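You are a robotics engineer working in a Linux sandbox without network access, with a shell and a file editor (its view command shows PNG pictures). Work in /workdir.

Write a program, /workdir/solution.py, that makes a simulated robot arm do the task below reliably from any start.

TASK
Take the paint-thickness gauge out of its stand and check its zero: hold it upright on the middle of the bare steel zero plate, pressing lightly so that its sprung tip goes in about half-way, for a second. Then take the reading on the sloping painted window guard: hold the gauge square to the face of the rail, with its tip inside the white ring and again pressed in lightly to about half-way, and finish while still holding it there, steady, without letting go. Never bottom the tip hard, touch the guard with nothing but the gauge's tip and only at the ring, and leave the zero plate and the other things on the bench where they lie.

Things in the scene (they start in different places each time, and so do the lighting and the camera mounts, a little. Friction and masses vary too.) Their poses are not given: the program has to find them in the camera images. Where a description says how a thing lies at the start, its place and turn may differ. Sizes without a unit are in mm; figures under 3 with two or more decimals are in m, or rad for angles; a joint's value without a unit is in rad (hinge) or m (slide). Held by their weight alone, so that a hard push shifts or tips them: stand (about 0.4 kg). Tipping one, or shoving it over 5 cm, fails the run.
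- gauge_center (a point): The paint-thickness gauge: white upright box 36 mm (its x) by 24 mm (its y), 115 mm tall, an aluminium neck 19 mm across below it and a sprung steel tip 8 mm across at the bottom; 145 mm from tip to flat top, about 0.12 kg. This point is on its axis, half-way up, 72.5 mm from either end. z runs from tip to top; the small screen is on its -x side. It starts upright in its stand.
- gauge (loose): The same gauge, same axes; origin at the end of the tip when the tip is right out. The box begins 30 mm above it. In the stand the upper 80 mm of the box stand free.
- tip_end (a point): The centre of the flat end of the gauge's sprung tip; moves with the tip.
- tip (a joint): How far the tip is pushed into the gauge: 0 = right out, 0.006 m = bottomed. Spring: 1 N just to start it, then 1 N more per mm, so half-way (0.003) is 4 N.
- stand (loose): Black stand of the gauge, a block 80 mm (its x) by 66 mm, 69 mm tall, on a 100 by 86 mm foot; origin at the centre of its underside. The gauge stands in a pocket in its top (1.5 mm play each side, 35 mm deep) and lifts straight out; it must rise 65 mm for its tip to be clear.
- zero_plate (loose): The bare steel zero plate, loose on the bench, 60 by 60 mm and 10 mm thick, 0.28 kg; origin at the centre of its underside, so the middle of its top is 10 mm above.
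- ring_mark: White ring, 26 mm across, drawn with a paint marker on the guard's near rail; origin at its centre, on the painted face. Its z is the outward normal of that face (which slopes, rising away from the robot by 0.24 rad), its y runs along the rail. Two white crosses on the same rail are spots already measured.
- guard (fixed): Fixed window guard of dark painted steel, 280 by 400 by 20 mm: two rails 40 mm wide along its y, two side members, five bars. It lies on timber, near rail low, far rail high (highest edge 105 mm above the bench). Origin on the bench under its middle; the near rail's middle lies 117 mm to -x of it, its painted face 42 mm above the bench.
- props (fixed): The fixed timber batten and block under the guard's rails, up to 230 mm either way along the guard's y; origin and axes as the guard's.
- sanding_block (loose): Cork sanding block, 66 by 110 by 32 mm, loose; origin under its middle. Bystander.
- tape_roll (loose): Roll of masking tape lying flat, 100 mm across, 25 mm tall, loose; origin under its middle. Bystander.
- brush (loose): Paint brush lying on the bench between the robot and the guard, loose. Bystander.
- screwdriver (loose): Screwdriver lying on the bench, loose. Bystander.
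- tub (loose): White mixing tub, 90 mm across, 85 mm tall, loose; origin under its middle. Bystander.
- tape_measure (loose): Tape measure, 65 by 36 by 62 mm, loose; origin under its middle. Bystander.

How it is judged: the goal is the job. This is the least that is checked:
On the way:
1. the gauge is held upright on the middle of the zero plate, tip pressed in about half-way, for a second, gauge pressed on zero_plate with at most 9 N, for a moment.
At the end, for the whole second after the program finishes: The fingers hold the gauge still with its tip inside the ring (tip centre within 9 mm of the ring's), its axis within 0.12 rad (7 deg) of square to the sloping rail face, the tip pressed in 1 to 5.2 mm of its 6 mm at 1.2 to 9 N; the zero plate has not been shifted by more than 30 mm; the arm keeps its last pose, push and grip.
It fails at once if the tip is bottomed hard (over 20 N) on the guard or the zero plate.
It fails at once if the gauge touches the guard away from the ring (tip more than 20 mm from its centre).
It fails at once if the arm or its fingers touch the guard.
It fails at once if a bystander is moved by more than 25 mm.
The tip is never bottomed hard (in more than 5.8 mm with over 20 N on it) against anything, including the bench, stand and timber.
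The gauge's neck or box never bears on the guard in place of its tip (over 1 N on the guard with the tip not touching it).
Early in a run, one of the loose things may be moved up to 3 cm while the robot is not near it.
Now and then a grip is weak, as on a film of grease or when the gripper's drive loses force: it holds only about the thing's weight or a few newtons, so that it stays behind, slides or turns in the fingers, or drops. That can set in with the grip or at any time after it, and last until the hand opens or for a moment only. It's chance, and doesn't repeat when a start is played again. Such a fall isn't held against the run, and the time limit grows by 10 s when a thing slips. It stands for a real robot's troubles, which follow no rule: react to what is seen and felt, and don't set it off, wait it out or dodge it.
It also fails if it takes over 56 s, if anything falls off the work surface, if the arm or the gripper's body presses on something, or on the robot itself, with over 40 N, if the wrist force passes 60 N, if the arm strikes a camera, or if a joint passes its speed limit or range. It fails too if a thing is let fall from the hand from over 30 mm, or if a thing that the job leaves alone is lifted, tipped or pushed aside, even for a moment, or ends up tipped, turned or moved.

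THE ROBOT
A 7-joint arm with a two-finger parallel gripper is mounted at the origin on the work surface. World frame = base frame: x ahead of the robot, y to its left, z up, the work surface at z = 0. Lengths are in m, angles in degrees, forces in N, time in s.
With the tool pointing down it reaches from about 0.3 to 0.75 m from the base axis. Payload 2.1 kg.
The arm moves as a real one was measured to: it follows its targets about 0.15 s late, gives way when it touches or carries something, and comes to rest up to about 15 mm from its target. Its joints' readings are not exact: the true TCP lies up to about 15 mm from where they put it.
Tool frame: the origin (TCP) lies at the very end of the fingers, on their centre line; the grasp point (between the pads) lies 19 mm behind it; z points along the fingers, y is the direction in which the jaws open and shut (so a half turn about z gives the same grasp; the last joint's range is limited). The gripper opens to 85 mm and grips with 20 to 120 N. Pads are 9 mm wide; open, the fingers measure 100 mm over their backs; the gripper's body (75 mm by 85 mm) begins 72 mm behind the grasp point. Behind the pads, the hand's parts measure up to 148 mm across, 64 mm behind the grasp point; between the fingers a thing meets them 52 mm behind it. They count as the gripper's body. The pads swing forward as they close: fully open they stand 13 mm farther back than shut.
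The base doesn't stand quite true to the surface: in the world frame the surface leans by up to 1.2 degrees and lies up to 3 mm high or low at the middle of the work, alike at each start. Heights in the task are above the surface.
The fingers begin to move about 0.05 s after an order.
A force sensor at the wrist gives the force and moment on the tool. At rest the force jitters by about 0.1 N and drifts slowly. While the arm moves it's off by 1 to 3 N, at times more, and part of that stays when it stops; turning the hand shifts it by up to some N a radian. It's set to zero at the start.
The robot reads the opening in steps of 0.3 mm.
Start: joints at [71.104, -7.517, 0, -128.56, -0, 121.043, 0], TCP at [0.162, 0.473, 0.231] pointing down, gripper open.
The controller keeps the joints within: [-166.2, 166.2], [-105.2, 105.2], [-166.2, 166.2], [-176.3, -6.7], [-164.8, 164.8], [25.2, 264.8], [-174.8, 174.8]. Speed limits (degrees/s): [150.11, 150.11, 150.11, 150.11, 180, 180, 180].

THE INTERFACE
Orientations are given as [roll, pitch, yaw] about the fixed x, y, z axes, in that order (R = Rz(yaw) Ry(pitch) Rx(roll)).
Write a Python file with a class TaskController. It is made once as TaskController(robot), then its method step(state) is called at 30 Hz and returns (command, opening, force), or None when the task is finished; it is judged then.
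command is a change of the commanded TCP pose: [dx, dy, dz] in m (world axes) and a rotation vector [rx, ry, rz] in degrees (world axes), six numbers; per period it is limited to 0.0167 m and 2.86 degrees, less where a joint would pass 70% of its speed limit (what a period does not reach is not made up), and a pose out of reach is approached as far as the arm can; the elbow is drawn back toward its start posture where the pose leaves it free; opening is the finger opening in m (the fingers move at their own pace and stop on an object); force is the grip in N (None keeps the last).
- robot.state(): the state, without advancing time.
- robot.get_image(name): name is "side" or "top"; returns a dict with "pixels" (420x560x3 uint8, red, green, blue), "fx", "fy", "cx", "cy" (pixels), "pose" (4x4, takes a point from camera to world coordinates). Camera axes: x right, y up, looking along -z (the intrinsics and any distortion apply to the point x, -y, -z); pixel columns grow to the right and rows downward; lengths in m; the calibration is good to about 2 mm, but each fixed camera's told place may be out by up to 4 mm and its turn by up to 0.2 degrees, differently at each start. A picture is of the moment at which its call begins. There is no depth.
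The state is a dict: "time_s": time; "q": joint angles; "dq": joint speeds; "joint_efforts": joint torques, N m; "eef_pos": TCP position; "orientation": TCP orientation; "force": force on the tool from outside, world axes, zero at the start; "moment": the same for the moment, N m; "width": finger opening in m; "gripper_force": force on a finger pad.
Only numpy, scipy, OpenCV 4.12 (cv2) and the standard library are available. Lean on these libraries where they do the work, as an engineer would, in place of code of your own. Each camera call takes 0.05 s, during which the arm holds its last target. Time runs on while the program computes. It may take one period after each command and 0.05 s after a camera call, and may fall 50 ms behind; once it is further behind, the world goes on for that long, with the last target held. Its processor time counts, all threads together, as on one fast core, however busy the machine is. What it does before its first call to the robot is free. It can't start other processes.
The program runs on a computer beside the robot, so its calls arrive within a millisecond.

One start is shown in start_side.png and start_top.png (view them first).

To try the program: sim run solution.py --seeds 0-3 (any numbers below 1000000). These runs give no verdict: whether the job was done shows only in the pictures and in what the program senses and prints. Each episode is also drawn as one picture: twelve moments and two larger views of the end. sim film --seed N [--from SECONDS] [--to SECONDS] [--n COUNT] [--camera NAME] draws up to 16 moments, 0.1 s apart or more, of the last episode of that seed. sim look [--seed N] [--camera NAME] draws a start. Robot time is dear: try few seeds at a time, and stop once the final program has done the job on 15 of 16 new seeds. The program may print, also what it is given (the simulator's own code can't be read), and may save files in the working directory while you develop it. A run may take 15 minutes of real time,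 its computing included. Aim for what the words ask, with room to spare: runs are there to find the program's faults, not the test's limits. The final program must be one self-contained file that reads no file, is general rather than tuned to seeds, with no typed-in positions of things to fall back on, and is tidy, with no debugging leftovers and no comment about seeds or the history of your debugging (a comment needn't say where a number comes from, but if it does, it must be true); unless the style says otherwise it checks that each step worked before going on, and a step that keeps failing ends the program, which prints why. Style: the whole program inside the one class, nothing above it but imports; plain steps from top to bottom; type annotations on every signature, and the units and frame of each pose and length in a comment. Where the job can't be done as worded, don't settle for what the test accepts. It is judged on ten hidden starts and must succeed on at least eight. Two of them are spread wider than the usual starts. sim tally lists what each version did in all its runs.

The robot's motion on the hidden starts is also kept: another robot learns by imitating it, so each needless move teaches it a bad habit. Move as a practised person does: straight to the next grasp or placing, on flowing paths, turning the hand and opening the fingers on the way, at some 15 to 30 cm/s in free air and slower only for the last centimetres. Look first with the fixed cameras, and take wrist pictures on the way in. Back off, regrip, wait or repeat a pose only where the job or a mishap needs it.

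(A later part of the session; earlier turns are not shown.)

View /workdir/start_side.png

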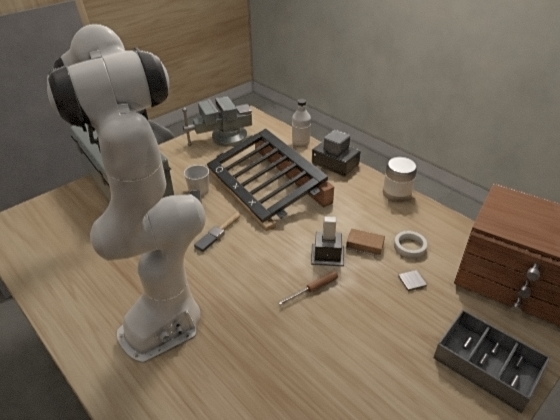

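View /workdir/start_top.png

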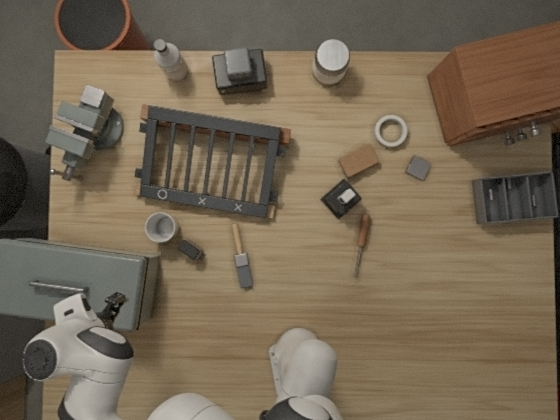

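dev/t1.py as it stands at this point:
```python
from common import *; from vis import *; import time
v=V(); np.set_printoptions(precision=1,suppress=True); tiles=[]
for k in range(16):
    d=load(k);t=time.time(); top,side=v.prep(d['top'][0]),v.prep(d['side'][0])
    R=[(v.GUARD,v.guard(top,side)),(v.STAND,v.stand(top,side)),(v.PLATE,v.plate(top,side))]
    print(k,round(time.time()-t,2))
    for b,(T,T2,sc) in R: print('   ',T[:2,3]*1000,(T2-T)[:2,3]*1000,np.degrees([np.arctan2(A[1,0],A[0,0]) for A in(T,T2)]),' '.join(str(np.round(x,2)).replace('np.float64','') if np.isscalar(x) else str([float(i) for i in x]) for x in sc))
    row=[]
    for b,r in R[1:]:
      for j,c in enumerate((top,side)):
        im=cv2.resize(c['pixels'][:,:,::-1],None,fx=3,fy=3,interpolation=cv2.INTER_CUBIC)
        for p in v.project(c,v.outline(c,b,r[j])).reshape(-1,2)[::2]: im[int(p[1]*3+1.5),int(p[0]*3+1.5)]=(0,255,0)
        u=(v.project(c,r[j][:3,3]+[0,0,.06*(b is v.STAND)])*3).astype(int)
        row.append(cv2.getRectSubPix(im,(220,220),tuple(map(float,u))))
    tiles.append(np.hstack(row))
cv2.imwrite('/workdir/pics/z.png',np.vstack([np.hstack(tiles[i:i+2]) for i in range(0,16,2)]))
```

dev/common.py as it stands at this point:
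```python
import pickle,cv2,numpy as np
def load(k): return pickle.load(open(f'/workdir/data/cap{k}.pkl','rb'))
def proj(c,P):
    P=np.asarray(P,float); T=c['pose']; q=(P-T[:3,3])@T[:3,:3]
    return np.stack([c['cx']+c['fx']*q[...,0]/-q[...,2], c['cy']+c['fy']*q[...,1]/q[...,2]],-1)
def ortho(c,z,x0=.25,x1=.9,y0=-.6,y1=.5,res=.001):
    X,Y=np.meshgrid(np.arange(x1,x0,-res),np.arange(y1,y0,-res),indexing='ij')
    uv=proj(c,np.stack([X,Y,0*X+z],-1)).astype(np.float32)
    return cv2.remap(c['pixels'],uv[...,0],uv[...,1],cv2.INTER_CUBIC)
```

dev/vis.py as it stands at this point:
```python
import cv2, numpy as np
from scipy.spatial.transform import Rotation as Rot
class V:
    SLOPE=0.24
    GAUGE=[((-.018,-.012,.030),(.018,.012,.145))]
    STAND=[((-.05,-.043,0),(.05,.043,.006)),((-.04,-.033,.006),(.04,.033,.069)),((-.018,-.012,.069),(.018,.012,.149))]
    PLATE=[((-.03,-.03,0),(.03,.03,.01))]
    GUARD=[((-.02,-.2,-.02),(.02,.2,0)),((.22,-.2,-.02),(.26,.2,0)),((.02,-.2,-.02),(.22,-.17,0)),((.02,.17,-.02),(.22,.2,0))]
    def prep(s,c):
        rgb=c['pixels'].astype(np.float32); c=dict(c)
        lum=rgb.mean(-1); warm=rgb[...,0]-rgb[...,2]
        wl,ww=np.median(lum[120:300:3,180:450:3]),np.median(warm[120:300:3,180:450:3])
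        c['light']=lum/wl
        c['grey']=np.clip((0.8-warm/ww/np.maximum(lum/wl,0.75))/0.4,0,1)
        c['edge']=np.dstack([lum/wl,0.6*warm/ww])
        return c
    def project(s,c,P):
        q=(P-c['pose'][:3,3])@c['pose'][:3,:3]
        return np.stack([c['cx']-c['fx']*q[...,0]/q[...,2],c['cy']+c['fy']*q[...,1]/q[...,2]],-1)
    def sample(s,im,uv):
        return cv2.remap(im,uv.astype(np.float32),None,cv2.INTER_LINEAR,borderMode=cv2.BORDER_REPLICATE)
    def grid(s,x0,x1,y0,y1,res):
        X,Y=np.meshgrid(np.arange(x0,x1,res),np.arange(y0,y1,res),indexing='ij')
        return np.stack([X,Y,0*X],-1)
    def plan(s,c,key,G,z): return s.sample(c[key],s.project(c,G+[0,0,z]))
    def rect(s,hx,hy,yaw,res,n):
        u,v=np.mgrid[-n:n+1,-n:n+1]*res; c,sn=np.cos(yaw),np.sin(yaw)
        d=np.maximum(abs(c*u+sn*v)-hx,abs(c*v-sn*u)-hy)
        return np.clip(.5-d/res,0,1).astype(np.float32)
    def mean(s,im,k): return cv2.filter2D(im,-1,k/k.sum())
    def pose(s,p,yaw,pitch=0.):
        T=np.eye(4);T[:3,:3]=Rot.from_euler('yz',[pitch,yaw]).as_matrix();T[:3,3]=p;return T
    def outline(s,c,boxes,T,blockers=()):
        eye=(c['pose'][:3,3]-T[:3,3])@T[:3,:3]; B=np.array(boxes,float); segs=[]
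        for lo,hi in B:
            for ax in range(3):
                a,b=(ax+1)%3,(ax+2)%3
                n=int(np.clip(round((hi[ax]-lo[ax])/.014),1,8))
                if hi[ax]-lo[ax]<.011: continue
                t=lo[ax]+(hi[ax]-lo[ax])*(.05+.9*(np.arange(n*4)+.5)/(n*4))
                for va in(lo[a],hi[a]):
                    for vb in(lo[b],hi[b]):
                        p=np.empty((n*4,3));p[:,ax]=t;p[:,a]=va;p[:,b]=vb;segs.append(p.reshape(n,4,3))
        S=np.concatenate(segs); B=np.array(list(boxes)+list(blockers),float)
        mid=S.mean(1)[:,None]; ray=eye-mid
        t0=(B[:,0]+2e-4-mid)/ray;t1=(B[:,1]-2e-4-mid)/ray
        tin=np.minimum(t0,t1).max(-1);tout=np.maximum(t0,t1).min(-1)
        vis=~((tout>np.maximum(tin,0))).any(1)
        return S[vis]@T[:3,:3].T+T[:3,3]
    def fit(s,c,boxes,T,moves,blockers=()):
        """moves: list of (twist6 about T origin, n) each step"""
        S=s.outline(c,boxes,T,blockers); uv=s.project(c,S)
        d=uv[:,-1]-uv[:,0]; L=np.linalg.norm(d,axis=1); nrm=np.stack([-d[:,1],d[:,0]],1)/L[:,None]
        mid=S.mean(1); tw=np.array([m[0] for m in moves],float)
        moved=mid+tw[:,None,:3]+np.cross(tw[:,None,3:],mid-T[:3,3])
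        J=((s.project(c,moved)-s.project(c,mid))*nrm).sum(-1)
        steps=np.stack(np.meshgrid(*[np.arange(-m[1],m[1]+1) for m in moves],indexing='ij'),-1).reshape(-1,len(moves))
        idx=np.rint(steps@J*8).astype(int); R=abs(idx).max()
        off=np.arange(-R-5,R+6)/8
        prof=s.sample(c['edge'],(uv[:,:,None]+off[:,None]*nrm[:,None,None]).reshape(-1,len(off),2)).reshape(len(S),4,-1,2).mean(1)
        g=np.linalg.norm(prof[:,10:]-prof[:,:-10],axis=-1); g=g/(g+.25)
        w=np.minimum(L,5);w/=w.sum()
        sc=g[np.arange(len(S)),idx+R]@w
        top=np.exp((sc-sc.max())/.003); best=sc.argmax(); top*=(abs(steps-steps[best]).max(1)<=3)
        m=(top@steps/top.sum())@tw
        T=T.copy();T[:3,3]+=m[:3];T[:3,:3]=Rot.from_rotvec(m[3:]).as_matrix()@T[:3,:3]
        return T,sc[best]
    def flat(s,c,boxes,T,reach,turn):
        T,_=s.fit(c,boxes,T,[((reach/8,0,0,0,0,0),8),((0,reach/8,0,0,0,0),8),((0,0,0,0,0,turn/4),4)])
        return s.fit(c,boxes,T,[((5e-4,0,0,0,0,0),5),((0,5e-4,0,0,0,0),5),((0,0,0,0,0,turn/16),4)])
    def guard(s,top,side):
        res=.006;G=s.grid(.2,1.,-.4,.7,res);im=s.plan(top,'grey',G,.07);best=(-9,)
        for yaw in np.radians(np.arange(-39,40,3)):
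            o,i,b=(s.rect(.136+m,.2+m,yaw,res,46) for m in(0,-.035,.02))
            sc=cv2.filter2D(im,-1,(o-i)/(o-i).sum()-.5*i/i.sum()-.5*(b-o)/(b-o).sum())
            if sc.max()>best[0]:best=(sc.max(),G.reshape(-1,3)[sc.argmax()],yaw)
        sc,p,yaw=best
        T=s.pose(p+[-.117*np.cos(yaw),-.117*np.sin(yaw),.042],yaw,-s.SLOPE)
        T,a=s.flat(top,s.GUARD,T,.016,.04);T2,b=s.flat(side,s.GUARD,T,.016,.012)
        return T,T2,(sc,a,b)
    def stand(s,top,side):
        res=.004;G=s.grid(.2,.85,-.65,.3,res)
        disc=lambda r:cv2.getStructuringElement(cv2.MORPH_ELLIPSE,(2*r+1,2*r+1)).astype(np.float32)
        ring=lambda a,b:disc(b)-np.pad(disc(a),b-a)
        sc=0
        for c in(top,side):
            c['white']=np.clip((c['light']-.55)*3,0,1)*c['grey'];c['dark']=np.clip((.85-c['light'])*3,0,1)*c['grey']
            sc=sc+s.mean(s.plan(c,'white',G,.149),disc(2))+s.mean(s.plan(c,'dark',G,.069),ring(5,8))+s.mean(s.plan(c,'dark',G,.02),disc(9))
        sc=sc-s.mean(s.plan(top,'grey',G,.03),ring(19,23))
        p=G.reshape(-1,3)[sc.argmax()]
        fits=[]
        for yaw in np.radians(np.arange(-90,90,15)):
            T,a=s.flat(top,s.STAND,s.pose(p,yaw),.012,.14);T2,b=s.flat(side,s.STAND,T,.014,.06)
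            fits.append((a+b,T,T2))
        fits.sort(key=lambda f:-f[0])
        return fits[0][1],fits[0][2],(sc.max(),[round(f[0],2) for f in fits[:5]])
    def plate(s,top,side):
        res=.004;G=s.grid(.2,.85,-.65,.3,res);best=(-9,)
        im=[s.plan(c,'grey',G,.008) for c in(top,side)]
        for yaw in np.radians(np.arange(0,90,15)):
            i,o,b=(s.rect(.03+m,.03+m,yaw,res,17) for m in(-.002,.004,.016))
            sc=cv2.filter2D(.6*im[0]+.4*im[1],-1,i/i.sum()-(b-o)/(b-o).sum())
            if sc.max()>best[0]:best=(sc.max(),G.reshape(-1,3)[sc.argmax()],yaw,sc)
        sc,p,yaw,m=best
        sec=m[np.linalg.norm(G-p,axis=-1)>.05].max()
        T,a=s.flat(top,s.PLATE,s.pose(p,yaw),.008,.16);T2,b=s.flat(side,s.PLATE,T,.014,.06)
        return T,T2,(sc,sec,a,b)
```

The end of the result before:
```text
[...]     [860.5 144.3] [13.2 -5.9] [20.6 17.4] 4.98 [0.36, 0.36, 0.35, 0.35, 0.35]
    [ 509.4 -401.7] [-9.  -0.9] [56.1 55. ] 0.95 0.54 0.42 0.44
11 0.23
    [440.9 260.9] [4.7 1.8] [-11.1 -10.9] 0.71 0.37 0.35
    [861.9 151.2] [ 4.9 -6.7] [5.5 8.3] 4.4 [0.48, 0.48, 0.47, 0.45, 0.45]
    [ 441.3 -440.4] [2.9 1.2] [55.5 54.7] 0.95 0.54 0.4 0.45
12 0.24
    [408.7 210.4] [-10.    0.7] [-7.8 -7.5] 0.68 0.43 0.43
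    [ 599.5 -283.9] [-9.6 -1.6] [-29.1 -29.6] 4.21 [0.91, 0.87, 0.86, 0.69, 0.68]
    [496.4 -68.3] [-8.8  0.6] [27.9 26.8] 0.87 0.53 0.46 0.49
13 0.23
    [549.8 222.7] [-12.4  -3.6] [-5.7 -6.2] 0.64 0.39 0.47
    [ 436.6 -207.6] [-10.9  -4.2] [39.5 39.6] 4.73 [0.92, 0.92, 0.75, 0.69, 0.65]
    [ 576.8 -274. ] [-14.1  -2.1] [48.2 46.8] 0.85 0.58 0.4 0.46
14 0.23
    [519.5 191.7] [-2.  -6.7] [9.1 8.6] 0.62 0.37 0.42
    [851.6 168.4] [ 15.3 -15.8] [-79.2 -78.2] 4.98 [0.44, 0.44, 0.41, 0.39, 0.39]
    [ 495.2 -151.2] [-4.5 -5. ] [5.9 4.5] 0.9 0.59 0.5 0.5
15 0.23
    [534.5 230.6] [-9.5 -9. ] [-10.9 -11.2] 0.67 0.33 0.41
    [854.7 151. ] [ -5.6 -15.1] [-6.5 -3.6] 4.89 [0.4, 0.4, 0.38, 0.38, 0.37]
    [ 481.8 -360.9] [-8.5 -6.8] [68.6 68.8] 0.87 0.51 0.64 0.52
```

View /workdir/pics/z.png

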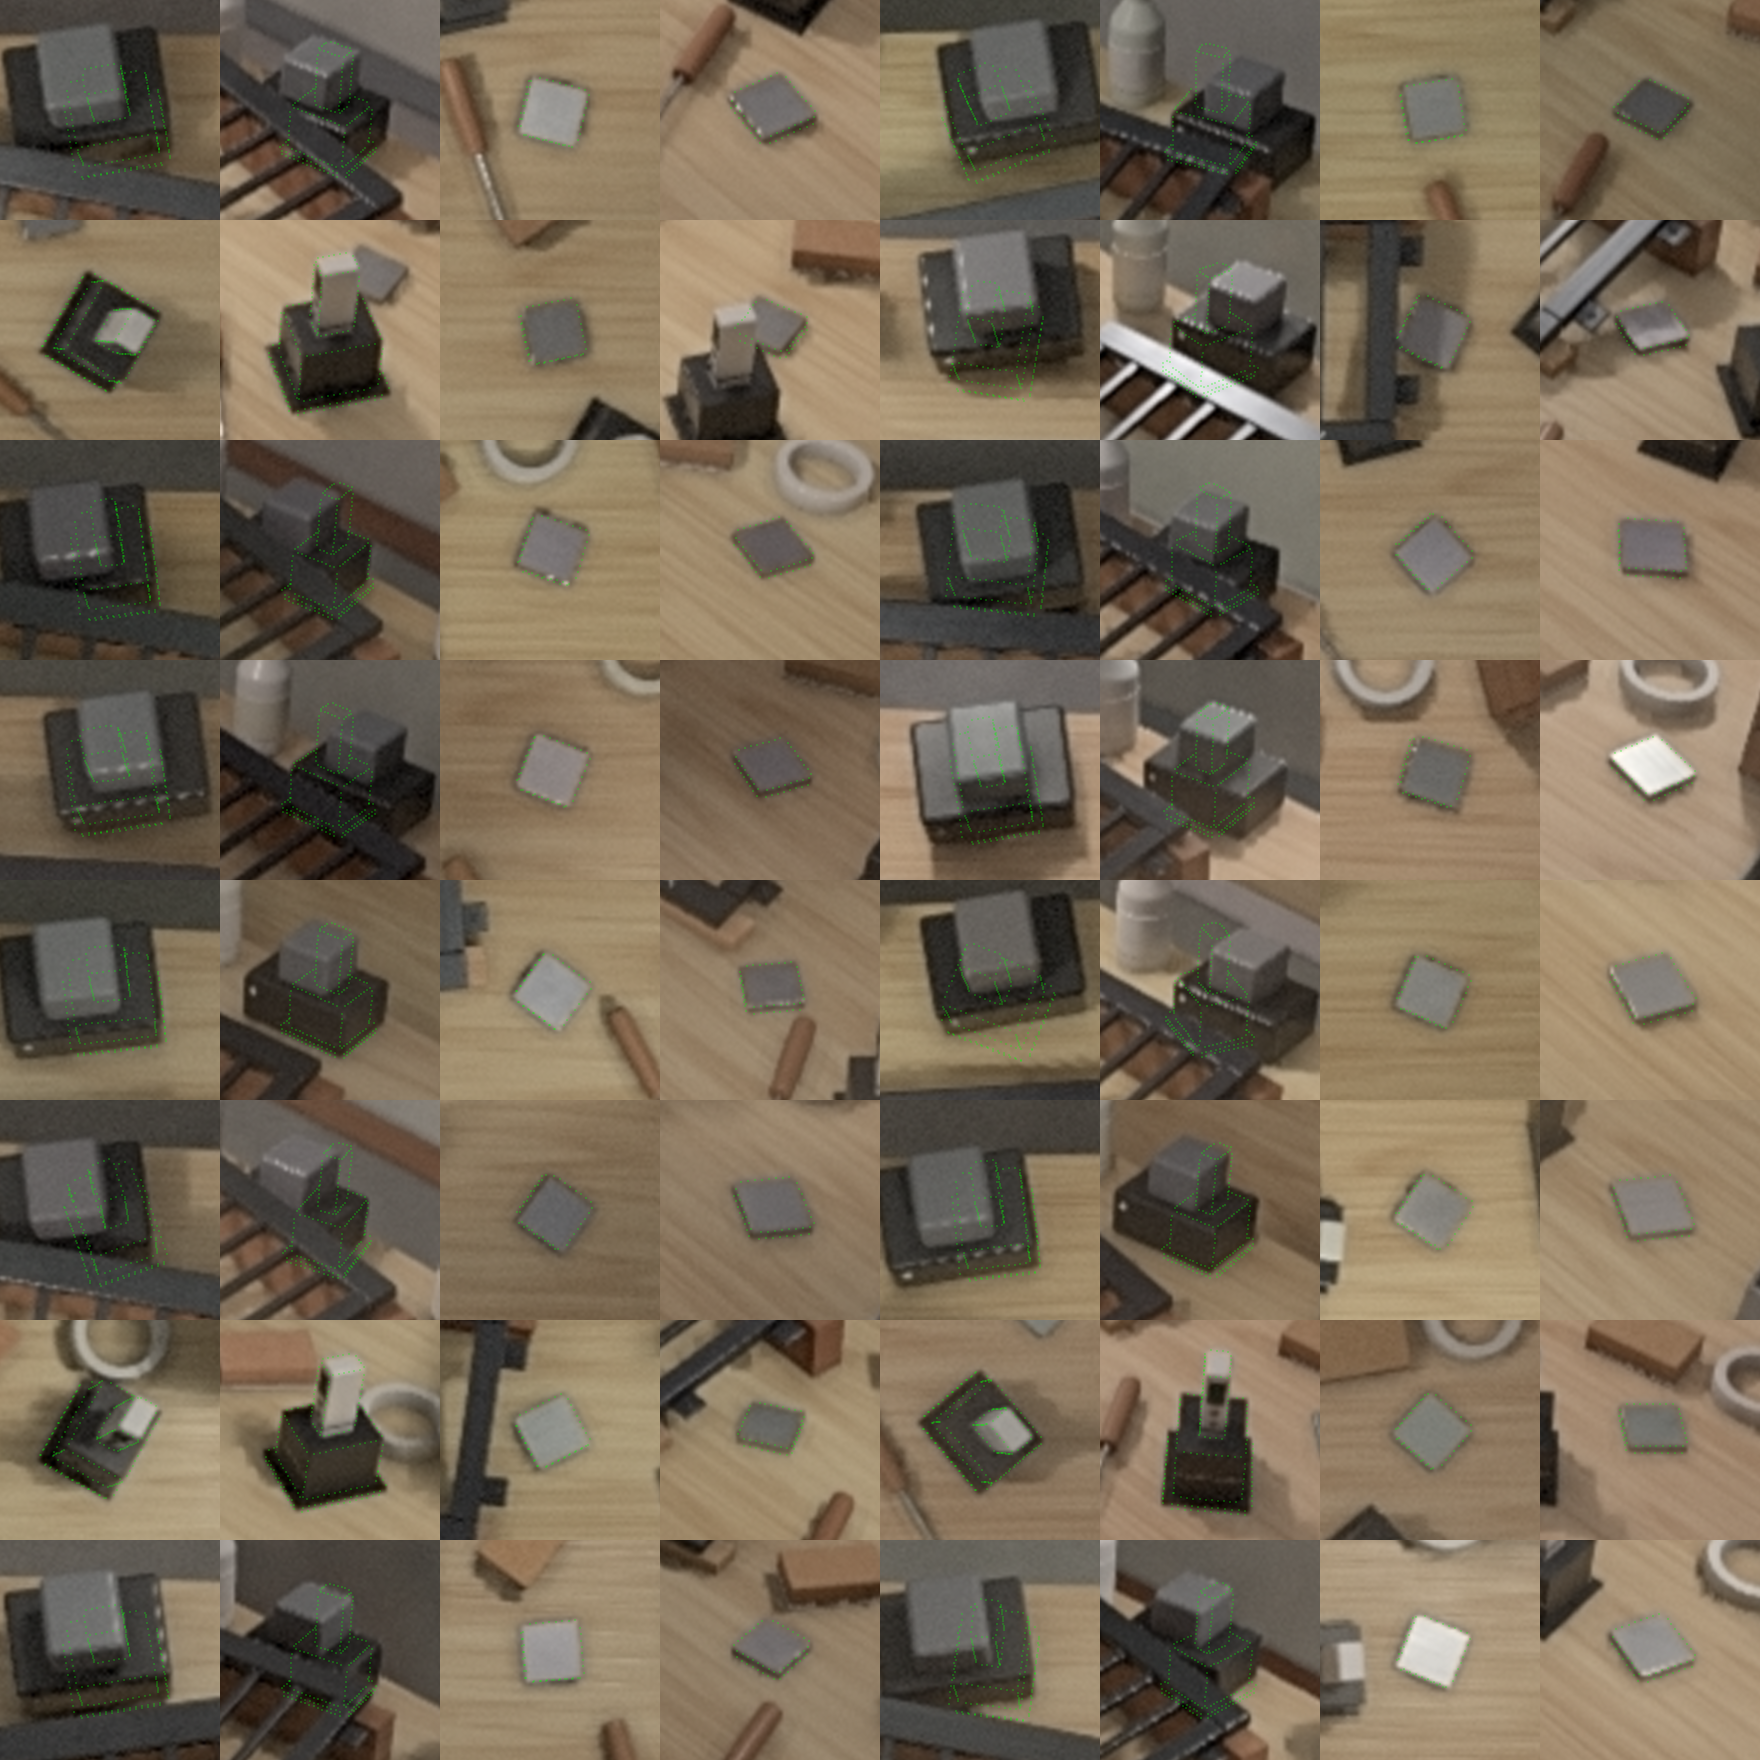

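```bash
cd /workdir; python3 - <<'E'
s=open('dev/vis.py').read()
a=s.index("        p=G.reshape(-1,3)[sc.argmax()]\n        fits=[]");b=s.index("    def plate")
s=s[:a]+'''        sc[np.linalg.norm(G,axis=-1)>.82]=-9
        fits=[];cs=[]
        for _ in range(3):
            p=G.reshape(-1,3)[sc.argmax()];cs.append(round(float(sc.max()),2));sc[np.linalg.norm(G-p,axis=-1)<.06]=-9
            a,T=max(((a,T) for yaw in np.radians(np.arange(-90,90,15)) for T,a in [s.flat(top,s.STAND,s.pose(p,yaw),.014,.14)]),key=lambda f:f[0])
            T2,b=s.flat(side,s.STAND,T,.02,.06)
            fits.append((a+b,T,T2))
        f=max(fits,key=lambda f:f[0])
        return f[1],f[2],(cs,[round(f[0],2) for f in fits])
'''+s[b:]
s=s.replace("s.flat(side,s.GUARD,T,.016","s.flat(side,s.GUARD,T,.022").replace("s.flat(side,s.PLATE,T,.014","s.flat(side,s.PLATE,T,.02")
open('dev/vis.py','w').write(s)
E
python3 dev/t1.py | awk 'NR%4==3||NR%4==1'
cat dev/vis.py > dev/exp1.py; cat >> dev/exp1.py <<'E'
import pickle
class TaskController(V):
    def __init__(s,robot):
        s.r=robot; s.log=[]; s.shots=[]; s.open=.085; s.force=40; s.g=s.run(); s.st=robot.state()
        s.p=np.array(s.st['eef_pos']); s.R=Rot.from_euler('xyz',s.st['orientation'],degrees=True)
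    def step(s,st):
        s.st=st; s.log.append(dict(st,cmd=s.p.copy(),cR=s.R.as_rotvec()))
        try: p,R=next(s.g)
        except StopIteration:
            pickle.dump((s.log,s.shots,s.info),open(f'data/exp_{int(s.info["stand"][0][0,3]*1000)}.pkl','wb')); return None
        c=np.r_[p-s.p,(R*s.R.inv()).as_rotvec(degrees=True)]; s.p,s.R=p,R
        return c,s.open,s.force
    def shot(s,tag):
        for n in('top','side'):
            st=s.r.state(); s.shots.append((tag,n,st,s.r.get_image(n)))
    def move(s,p,R,T):
        p0,R0=s.p,s.R; n=int(T*30)
        for i in range(1,n+1):
            u=i/n;u=u*u*(3-2*u)
            yield p0+(p-p0)*u,Rot.from_rotvec((R*R0.inv()).as_rotvec()*u)*R0
    def wait(s,T):
        for i in range(int(T*30)): yield s.p,s.R
    def run(s):
        top,side=s.prep(s.r.get_image('top')),s.prep(s.r.get_image('side'))
        s.shot('start')
        s.info=dict(stand=s.stand(top,side),plate=s.plate(top,side),guard=s.guard(top,side))
        T=s.info['stand'][0]; yaw=np.arctan2(T[1,0],T[0,0]); g=(T[:3,3]+s.info['stand'][1][:3,3])/2
        R=Rot.from_euler('xyz',[np.pi,0,yaw]); print(g,np.degrees(yaw))
        yield from s.move(g+[0,0,.2],R,3.); yield from s.wait(.6); s.shot('above')
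        yield from s.move(g+[0,0,.095],R,1.2); yield from s.wait(.6); s.shot('around')
        yield from s.move(g+[0,0,.2],R,1.2)
        s.open=.05
        for dy in (0,45,-45):
            yield from s.move(g+[0,0,.2],Rot.from_euler('z',dy,degrees=True)*R,1.5); yield from s.wait(.5); s.shot('yaw')
        yield from s.move(g+[0,0,.2],Rot.from_euler('x',20,degrees=True)*R,1.5); yield from s.wait(.5); s.shot('tilt')
        G=s.info['guard'][0]
        yield from s.move(G[:3,3]+G[:3,2]*.15,Rot.from_matrix(G[:3,:3])*Rot.from_euler('x',np.pi),2.5); yield from s.wait(.5); s.shot('ring')
E
sim run dev/exp1.py --seeds 0; ls data
```

```text
0 0.32
    [ 523.3 -201.6] [-12.4  -8. ] [11.7 11.4] [4.55, 3.66, 3.31] [0.94, 0.46, 0.45]
1 0.32
    [ 459.4 -369.8] [ -5.5 -16. ] [13.5 13.9] [4.39, 3.39, 3.25] [0.87, 0.44, 0.44]
2 0.32
    [ 407.2 -235.9] [-3.3  1.6] [-29.7 -30.8] [4.96, 3.38, 2.89] [0.95, 0.4, 0.37]
3 0.32
    [ 587.9 -328. ] [-8.5 -4.9] [52.4 51. ] [4.58, 3.11, 2.78] [0.93, 0.45, 0.46]
4 0.31
    [ 412.9 -182.9] [-4.3 -2.9] [ 9.5 10.5] [3.9, 3.75, 3.04] [0.96, 0.38, 0.39]
5 0.31
    [ 572.1 -281.6] [-4.1 -4.6] [13.9 13.8] [4.7, 3.74, 3.27] [0.98, 0.44, 0.41]
6 0.35
    [ 503.6 -428.4] [-3.3 -1.3] [12.4 12.2] [4.45, 3.27, 2.97] [0.94, 0.37, 0.36]
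7 0.35
    [ 448.7 -204.2] [-4.2  1.6] [-55.  -55.6] [3.99, 3.27, 3.21] [0.91, 0.43, 0.33]
8 0.31
    [ 381.4 -296.7] [-7.  -9.1] [-43.5 -43.9] [4.01, 2.86, 2.75] [0.92, 0.39, 0.47]
9 0.35
    [ 483.  -152.4] [-14.9  -0.9] [17.5 17.9] [4.06, 3.2, 3.09] [0.94, 0.4, 0.41]
10 0.35
    [ 500.6 -175.7] [-5.5  1.2] [-11.6 -12.9] [4.28, 3.4, 3.33] [0.88, 0.38, 0.43]
11 0.33
    [ 409.9 -291.8] [ 2.3 -1.2] [-6.1 -7.6] [3.72, 2.87, 2.76] [0.88, 0.42, 0.45]
12 0.35
    [ 599.5 -283.9] [-9.8 -1.5] [-29.1 -29.2] [4.21, 2.88, 2.75] [0.91, 0.45, 0.66]
13 0.33
    [ 436.6 -207.6] [-11.1  -4.1] [39.4 39.2] [4.73, 3.39, 3.17] [0.92, 0.38, 0.4]
14 0.33
    [ 592.4 -323. ] [-7.5 -7.9] [-9.3 -8.6] [4.5, 3.6, 3.26] [0.9, 0.4, 0.39]
15 0.35
    [ 461.6 -238.5] [-8.5 -7.4] [5.5 4.8] [3.85, 3.72, 3.08] [0.84, 0.34, 0.39]
seed 0: ran (20.07 s, 0.27 s of it while the program computed)
  peaks (forces smoothed over 0.04 s; joint_speed as a share of its limit): {'wrist_N': 0.89, 'joint_speed': 0.48}
  printed:
    [ 0.51707918 -0.2056771   0.        ] 11.665193721288224
seed 0 drawn, picture: /workdir/pics/film_17_0.png
1 run
cap0.pkl
cap1.pkl
cap10.pkl
cap11.pkl
cap12.pkl
cap13.pkl
cap14.pkl
cap15.pkl
cap2.pkl
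cap3.pkl
cap4.pkl
cap5.pkl
cap6.pkl
cap7.pkl
cap8.pkl
cap9.pkl
exp_523.pkl
```

```bash
cd /workdir; python3 -c "import matplotlib; print(matplotlib.__version__)"; cat > dev/t2.py <<'E'
from common import *; from vis import *
np.set_printoptions(precision=2,suppress=True,linewidth=170)
log,shots,info=pickle.load(open('data/exp_523.pkl','rb'))
for l in log[::8]:
    R=Rot.from_euler('xyz',l['orientation'],degrees=True)
    print(round(l['time_s'],2),l['cmd']*1000,(l['eef_pos']-l['cmd'])*1000,(R*Rot.from_rotvec(l['cR']).inv()).as_rotvec(degrees=True),l['force'],round(l['width'],4))
print(np.diff([l['time_s'] for l in log])[100:115])
tiles=[]
for tag,n,st,c in shots:
    R=Rot.from_euler('xyz',st['orientation'],degrees=True).as_matrix()
    u=proj(c,st['eef_pos']-R[:,2]*.05); Z=4
    im=cv2.resize(cv2.getRectSubPix(c['pixels'][:,:,::-1].copy(),(110,110),tuple(map(float,u))),None,fx=Z,fy=Z,interpolation=cv2.INTER_CUBIC)
    im=(255*(im/255.)**.7).astype(np.uint8)
    for sg in(-1,0,1):
        p=(proj(c,st['eef_pos']+R[:,1]*sg*st['width']/2)-u+55)*Z
        cv2.circle(im,tuple(p.astype(int)),2,(0,255,0),-1)
    tiles.append(im)
cv2.imwrite('pics/z.png',np.vstack([np.hstack(tiles[i:i+4]) for i in range(0,16,4)]))
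E
python3 dev/t2.py
```

View /workdir/pics/z.png

View /workdir/pics/film_17_0.png

```text
0.0 [161.75 472.55 230.84] [0. 0. 0.] [0. 0. 0.] [0. 0. 0.] 0.0854
0.73 [169.68 457.43 230.16] [-6.9  13.92 -0.18] [-0.1   0.06  1.17] [-1.26  0.1   0.15] 0.0851
1.0 [191.45 415.87 228.27] [-11.62  33.35  -4.57] [-0.84  0.63  1.99] [ 0.14  1.09 -1.24] 0.0851
1.27 [224.08 353.59 225.43] [-14.91  43.87  -2.35] [-0.96  0.95  2.54] [-0.82  0.88 -0.19] 0.0851
1.53 [264.57 276.3  221.92] [-16.9   49.53  -1.62] [-0.83  1.03  3.21] [-0.98  1.56 -0.89] 0.0851
1.8 [309.93 189.73 217.98] [-17.99  52.44  -1.24] [-0.33  0.85  3.61] [-1.12  1.28 -0.63] 0.0851
2.07 [357.16  99.58 213.88] [-20.44  51.18   0.13] [0.14 0.55 3.75] [ 1.02 -1.22 -0.53] 0.0851
2.33 [403.26  11.57 209.88] [-31.29  47.32   3.23] [0.74 0.48 3.72] [0.89 2.02 0.56] 0.0851
2.6 [445.25 -68.57 206.24] [-31.79  42.74   6.62] [ 0.71 -0.56  3.53] [-0.28 -2.17 -0.05] 0.0851
2.87 [ 480.13 -135.14  203.21] [-28.1   33.68   5.28] [-0.33 -0.54  3.05] [ 0.96 -1.79  0.59] 0.0851
3.13 [ 504.89 -182.42  201.06] [-21.42  23.59   4.11] [-0.53 -0.31  1.98] [ 0.5  -0.59  0.02] 0.0851
3.4 [ 516.56 -204.69  200.05] [-10.13   6.98   1.02] [-0.95 -0.44  0.52] [ 0.2  -1.9   0.68] 0.0851
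3.67 [ 517.08 -205.68  200.  ] [-0.62 -2.42 -1.75] [-1.25 -0.45 -0.35] [ 0.77 -0.78 -0.47] 0.0851
3.93 [ 517.08 -205.68  200.  ] [ 0.51 -1.6  -1.9 ] [-1.11 -0.52 -0.27] [ 0.36 -0.5  -0.5 ] 0.0851
4.3 [ 517.08 -205.68  196.4 ] [ 0.92 -1.35  1.31] [-0.93 -0.56 -0.27] [ 0.64 -0.52  0.12] 0.0851
4.57 [ 517.08 -205.68  172.78] [-2.12 -0.4  17.79] [-0.72  0.2  -0.27] [ 1.35 -0.26  0.08] 0.0851
4.83 [ 517.08 -205.68  138.79] [-6.89  0.86 20.56] [-0.57  1.56 -0.46] [ 0.76 -0.72 -0.55] 0.0851
5.1 [ 517.08 -205.68  108.25] [-6.92  0.56 15.54] [-0.59  1.72 -0.48] [-0.6  -0.35 -1.48] 0.0851
5.37 [ 517.08 -205.68   95.  ] [-6.25  0.24  4.31] [-0.61  1.65 -0.45] [ 0.5  -0.55 -0.25] 0.0851
5.63 [ 517.08 -205.68   95.  ] [-4.76  0.15 -0.53] [-0.49  1.42 -0.47] [ 0.3  -0.42  0.25] 0.0851
5.9 [ 517.08 -205.68   95.  ] [-4.16  0.86 -1.14] [-0.23  1.27 -0.51] [ 0.69 -0.85  0.26] 0.0851
6.27 [ 517.08 -205.68  102.78] [-3.56  1.58 -9.37] [ 0.04  1.14 -0.54] [ 0.23 -0.85 -0.3 ] 0.0851
6.53 [ 517.08 -205.68  130.29] [  5.42  -0.33 -24.22] [-0.13 -0.33 -0.53] [-0.5  -1.71 -0.27] 0.0851
6.8 [ 517.08 -205.68  164.71] [  8.59   0.18 -23.73] [ 0.11 -1.22 -0.15] [ 0.32 -1.19 -0.33] 0.0851
7.07 [ 517.08 -205.68  192.22] [  7.66   1.11 -16.46] [ 0.33 -1.37  0.35] [ 0.23 -0.71  0.97] 0.0851
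7.33 [ 517.08 -205.68  200.  ] [ 6.82  1.65 -4.68] [ 0.44 -1.28  0.49] [ 0.91 -0.81  0.17] 0.0837
7.6 [ 517.08 -205.68  200.  ] [ 5.89  1.96 -3.61] [ 0.51 -1.08  0.51] [ 0.78 -0.52 -0.18] 0.0501
7.87 [ 517.08 -205.68  200.  ] [ 5.84  1.99 -3.7 ] [ 0.51 -1.07  0.51] [ 0.86 -0.48 -0.07] 0.0501
8.13 [ 517.08 -205.68  200.  ] [ 5.83  2.   -3.75] [ 0.52 -1.07  0.51] [ 1.01 -0.5  -0.35] 0.0501
8.4 [ 517.08 -205.68  200.  ] [ 5.81  2.02 -3.81] [ 0.53 -1.06  0.51] [ 0.85 -0.6  -0.05] 0.0501
8.67 [ 517.08 -205.68  200.  ] [ 5.81  2.04 -3.85] [ 0.53 -1.06  0.51] [ 0.8  -0.64 -0.14] 0.0501
8.93 [ 517.08 -205.68  200.  ] [ 5.8   2.05 -3.88] [ 0.54 -1.06  0.51] [ 0.59 -0.45 -0.12] 0.0501
9.2 [ 517.08 -205.68  200.  ] [ 5.8   2.06 -3.91] [ 0.54 -1.05  0.51] [ 0.82 -0.5  -0.12] 0.0501
9.57 [ 517.08 -205.68  200.  ] [ 5.77  2.04 -3.94] [ 0.54 -1.03 -1.64] [ 0.89 -0.63  0.13] 0.0501
9.83 [ 517.08 -205.68  200.  ] [ 5.89  2.42 -3.98] [ 0.37 -0.93 -6.78] [ 0.69 -0.24  0.28] 0.0501
10.1 [ 517.08 -205.68  200.  ] [ 5.72  2.   -4.01] [ 0.42 -0.92 -9.21] [ 1.16 -0.38 -0.02] 0.0501
10.37 [ 517.08 -205.68  200.  ] [ 5.79  2.2  -4.03] [ 0.46 -0.93 -9.34] [ 0.54 -1.08 -0.7 ] 0.0501
10.63 [ 517.08 -205.68  200.  ] [ 5.8   2.24 -4.04] [ 0.48 -0.95 -7.26] [ 1.17 -1.26  0.23] 0.0501
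10.9 [ 517.08 -205.68  200.  ] [ 5.84  2.34 -4.06] [ 0.47 -0.98 -3.06] [ 0.71 -0.28  0.  ] 0.0501
11.17 [ 517.08 -205.68  200.  ] [ 5.86  2.42 -4.06] [ 0.45 -0.98 -1.29] [-0.28  0.04 -0.19] 0.0501
11.53 [ 517.08 -205.68  200.  ] [ 5.86  2.42 -4.07] [ 0.44 -0.98 -0.59] [-0.12 -0.16  0.09] 0.0501
11.8 [ 517.08 -205.68  200.  ] [ 5.49  1.48 -4.07] [ 0.36 -1.01  8.26] [ 0.07 -0.09  0.33] 0.0501
12.07 [ 517.08 -205.68  200.  ] [ 5.45  1.38 -4.07] [ 0.3  -1.03 15.07] [ 0.81 -0.24 -0.33] 0.0501
12.33 [ 517.08 -205.68  200.  ] [ 5.45  1.38 -4.07] [ 0.28 -1.04 17.75] [0.94 0.27 0.82] 0.0501
12.6 [ 517.08 -205.68  200.  ] [ 5.45  1.38 -4.07] [ 0.29 -1.03 16.3 ] [1.11 0.48 0.75] 0.0501
12.87 [ 517.08 -205.68  200.  ] [ 5.45  1.38 -4.07] [ 0.34 -1.02 10.01] [ 0.18 -1.17 -0.03] 0.0501
13.13 [ 517.08 -205.68  200.  ] [ 5.45  1.38 -4.07] [ 0.41 -0.99  2.63] [ 0.51 -1.2   0.43] 0.0501
13.4 [ 517.08 -205.68  200.  ] [ 5.45  1.38 -4.07] [ 0.42 -0.99  1.53] [ 0.45 -1.29 -0.01] 0.0501
13.77 [ 517.08 -205.68  200.  ] [ 5.44  1.38 -4.07] [-0.49 -0.61 -0.75] [ 0.35 -1.16  0.15] 0.0501
14.03 [ 517.08 -205.68  200.  ] [ 3.47 -2.18 -4.22] [-3.58  0.63 -5.51] [ 0.16 -0.48  0.37] 0.0501
14.3 [ 517.08 -205.68  200.  ] [-0.9  -4.77 -3.  ] [-4.75  1.04 -7.99] [ 0.83 -0.44  0.18] 0.0501
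14.57 [ 517.08 -205.68  200.  ] [-3.8  -4.22 -0.85] [-4.95  0.94 -8.21] [ 0.79 -1.41  0.61] 0.0501
14.83 [ 517.08 -205.68  200.  ] [-3.65 -4.93 -2.72] [-4.24  0.69 -6.18] [-0.28 -0.58 -0.65] 0.0501
15.1 [ 517.08 -205.68  200.  ] [-2.44 -4.69 -3.28] [-2.59  0.06 -1.93] [0.53 0.04 0.64] 0.0501
15.37 [ 517.08 -205.68  200.  ] [-1.24 -3.46 -3.01] [-1.93 -0.21 -0.06] [ 0.61 -0.6  -0.09] 0.0501
15.73 [ 517.04 -204.83  199.97] [-1.04 -3.93 -2.62] [-1.79 -0.27  0.15] [ 0.7  -0.5   0.03] 0.0501
16.0 [ 516.23 -185.94  199.4 ] [  1.57 -17.68  -2.18] [-0.73  0.16  1.81] [ 0.46 -1.07  1.11] 0.0501
16.27 [ 514.54 -146.73  198.21] [  3.05 -26.16  -4.22] [1.83 1.89 4.2 ] [ 1.36 -2.34 -0.48] 0.0501
16.53 [512.22 -93.1  196.59] [  4.96 -29.05  -2.06] [2.45 2.54 5.28] [0.08 0.44 1.09] 0.0501
16.8 [509.54 -30.97 194.71] [  4.53 -29.56  -2.34] [2.63 2.8  5.69] [ 1.45 -0.03  0.5 ] 0.0501
17.07 [506.75  33.75 192.75] [  3.77 -24.98  -2.29] [3.36 2.62 5.43] [ 0.74 -2.84  0.24] 0.0501
17.33 [504.1   95.14 190.89] [  0.74 -22.28  -2.63] [2.98 2.64 5.07] [ 0.86 -0.5  -0.62] 0.0501
17.6 [501.85 147.29 189.31] [ -2.43 -18.7   -2.23] [2.13 2.5  4.44] [ 0.93  0.58 -1.66] 0.0501
17.87 [500.25 184.29 188.19] [ -8.35 -15.8   -0.07] [0.87 1.74 3.39] [ 1.05  0.63 -0.06] 0.0501
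18.13 [499.56 200.21 187.71] [-7.33 -6.34  0.82] [0.14 0.77 2.19] [-0.49 -0.54  0.05] 0.0501
18.4 [499.55 200.43 187.7 ] [-4.85 -0.2  -1.16] [-0.07  0.54  1.37] [ 0.9  -0.65  0.26] 0.0501
18.67 [499.55 200.43 187.7 ] [-3.87 -1.46 -0.49] [-0.04  0.45  1.23] [ 0.51 -0.98  0.12] 0.0501
[0.03 0.03 0.03 0.03 0.03 0.03 0.03 0.03 0.13 0.03 0.03 0.03 0.03 0.03 0.03]
Traceback (most recent call last):
  File "<string>", line 1, in <module>
    import matplotlib; print(matplotlib.__version__)
    ^^^^^^^^^^^^^^^^^
ModuleNotFoundError: No module named 'matplotlib'
```

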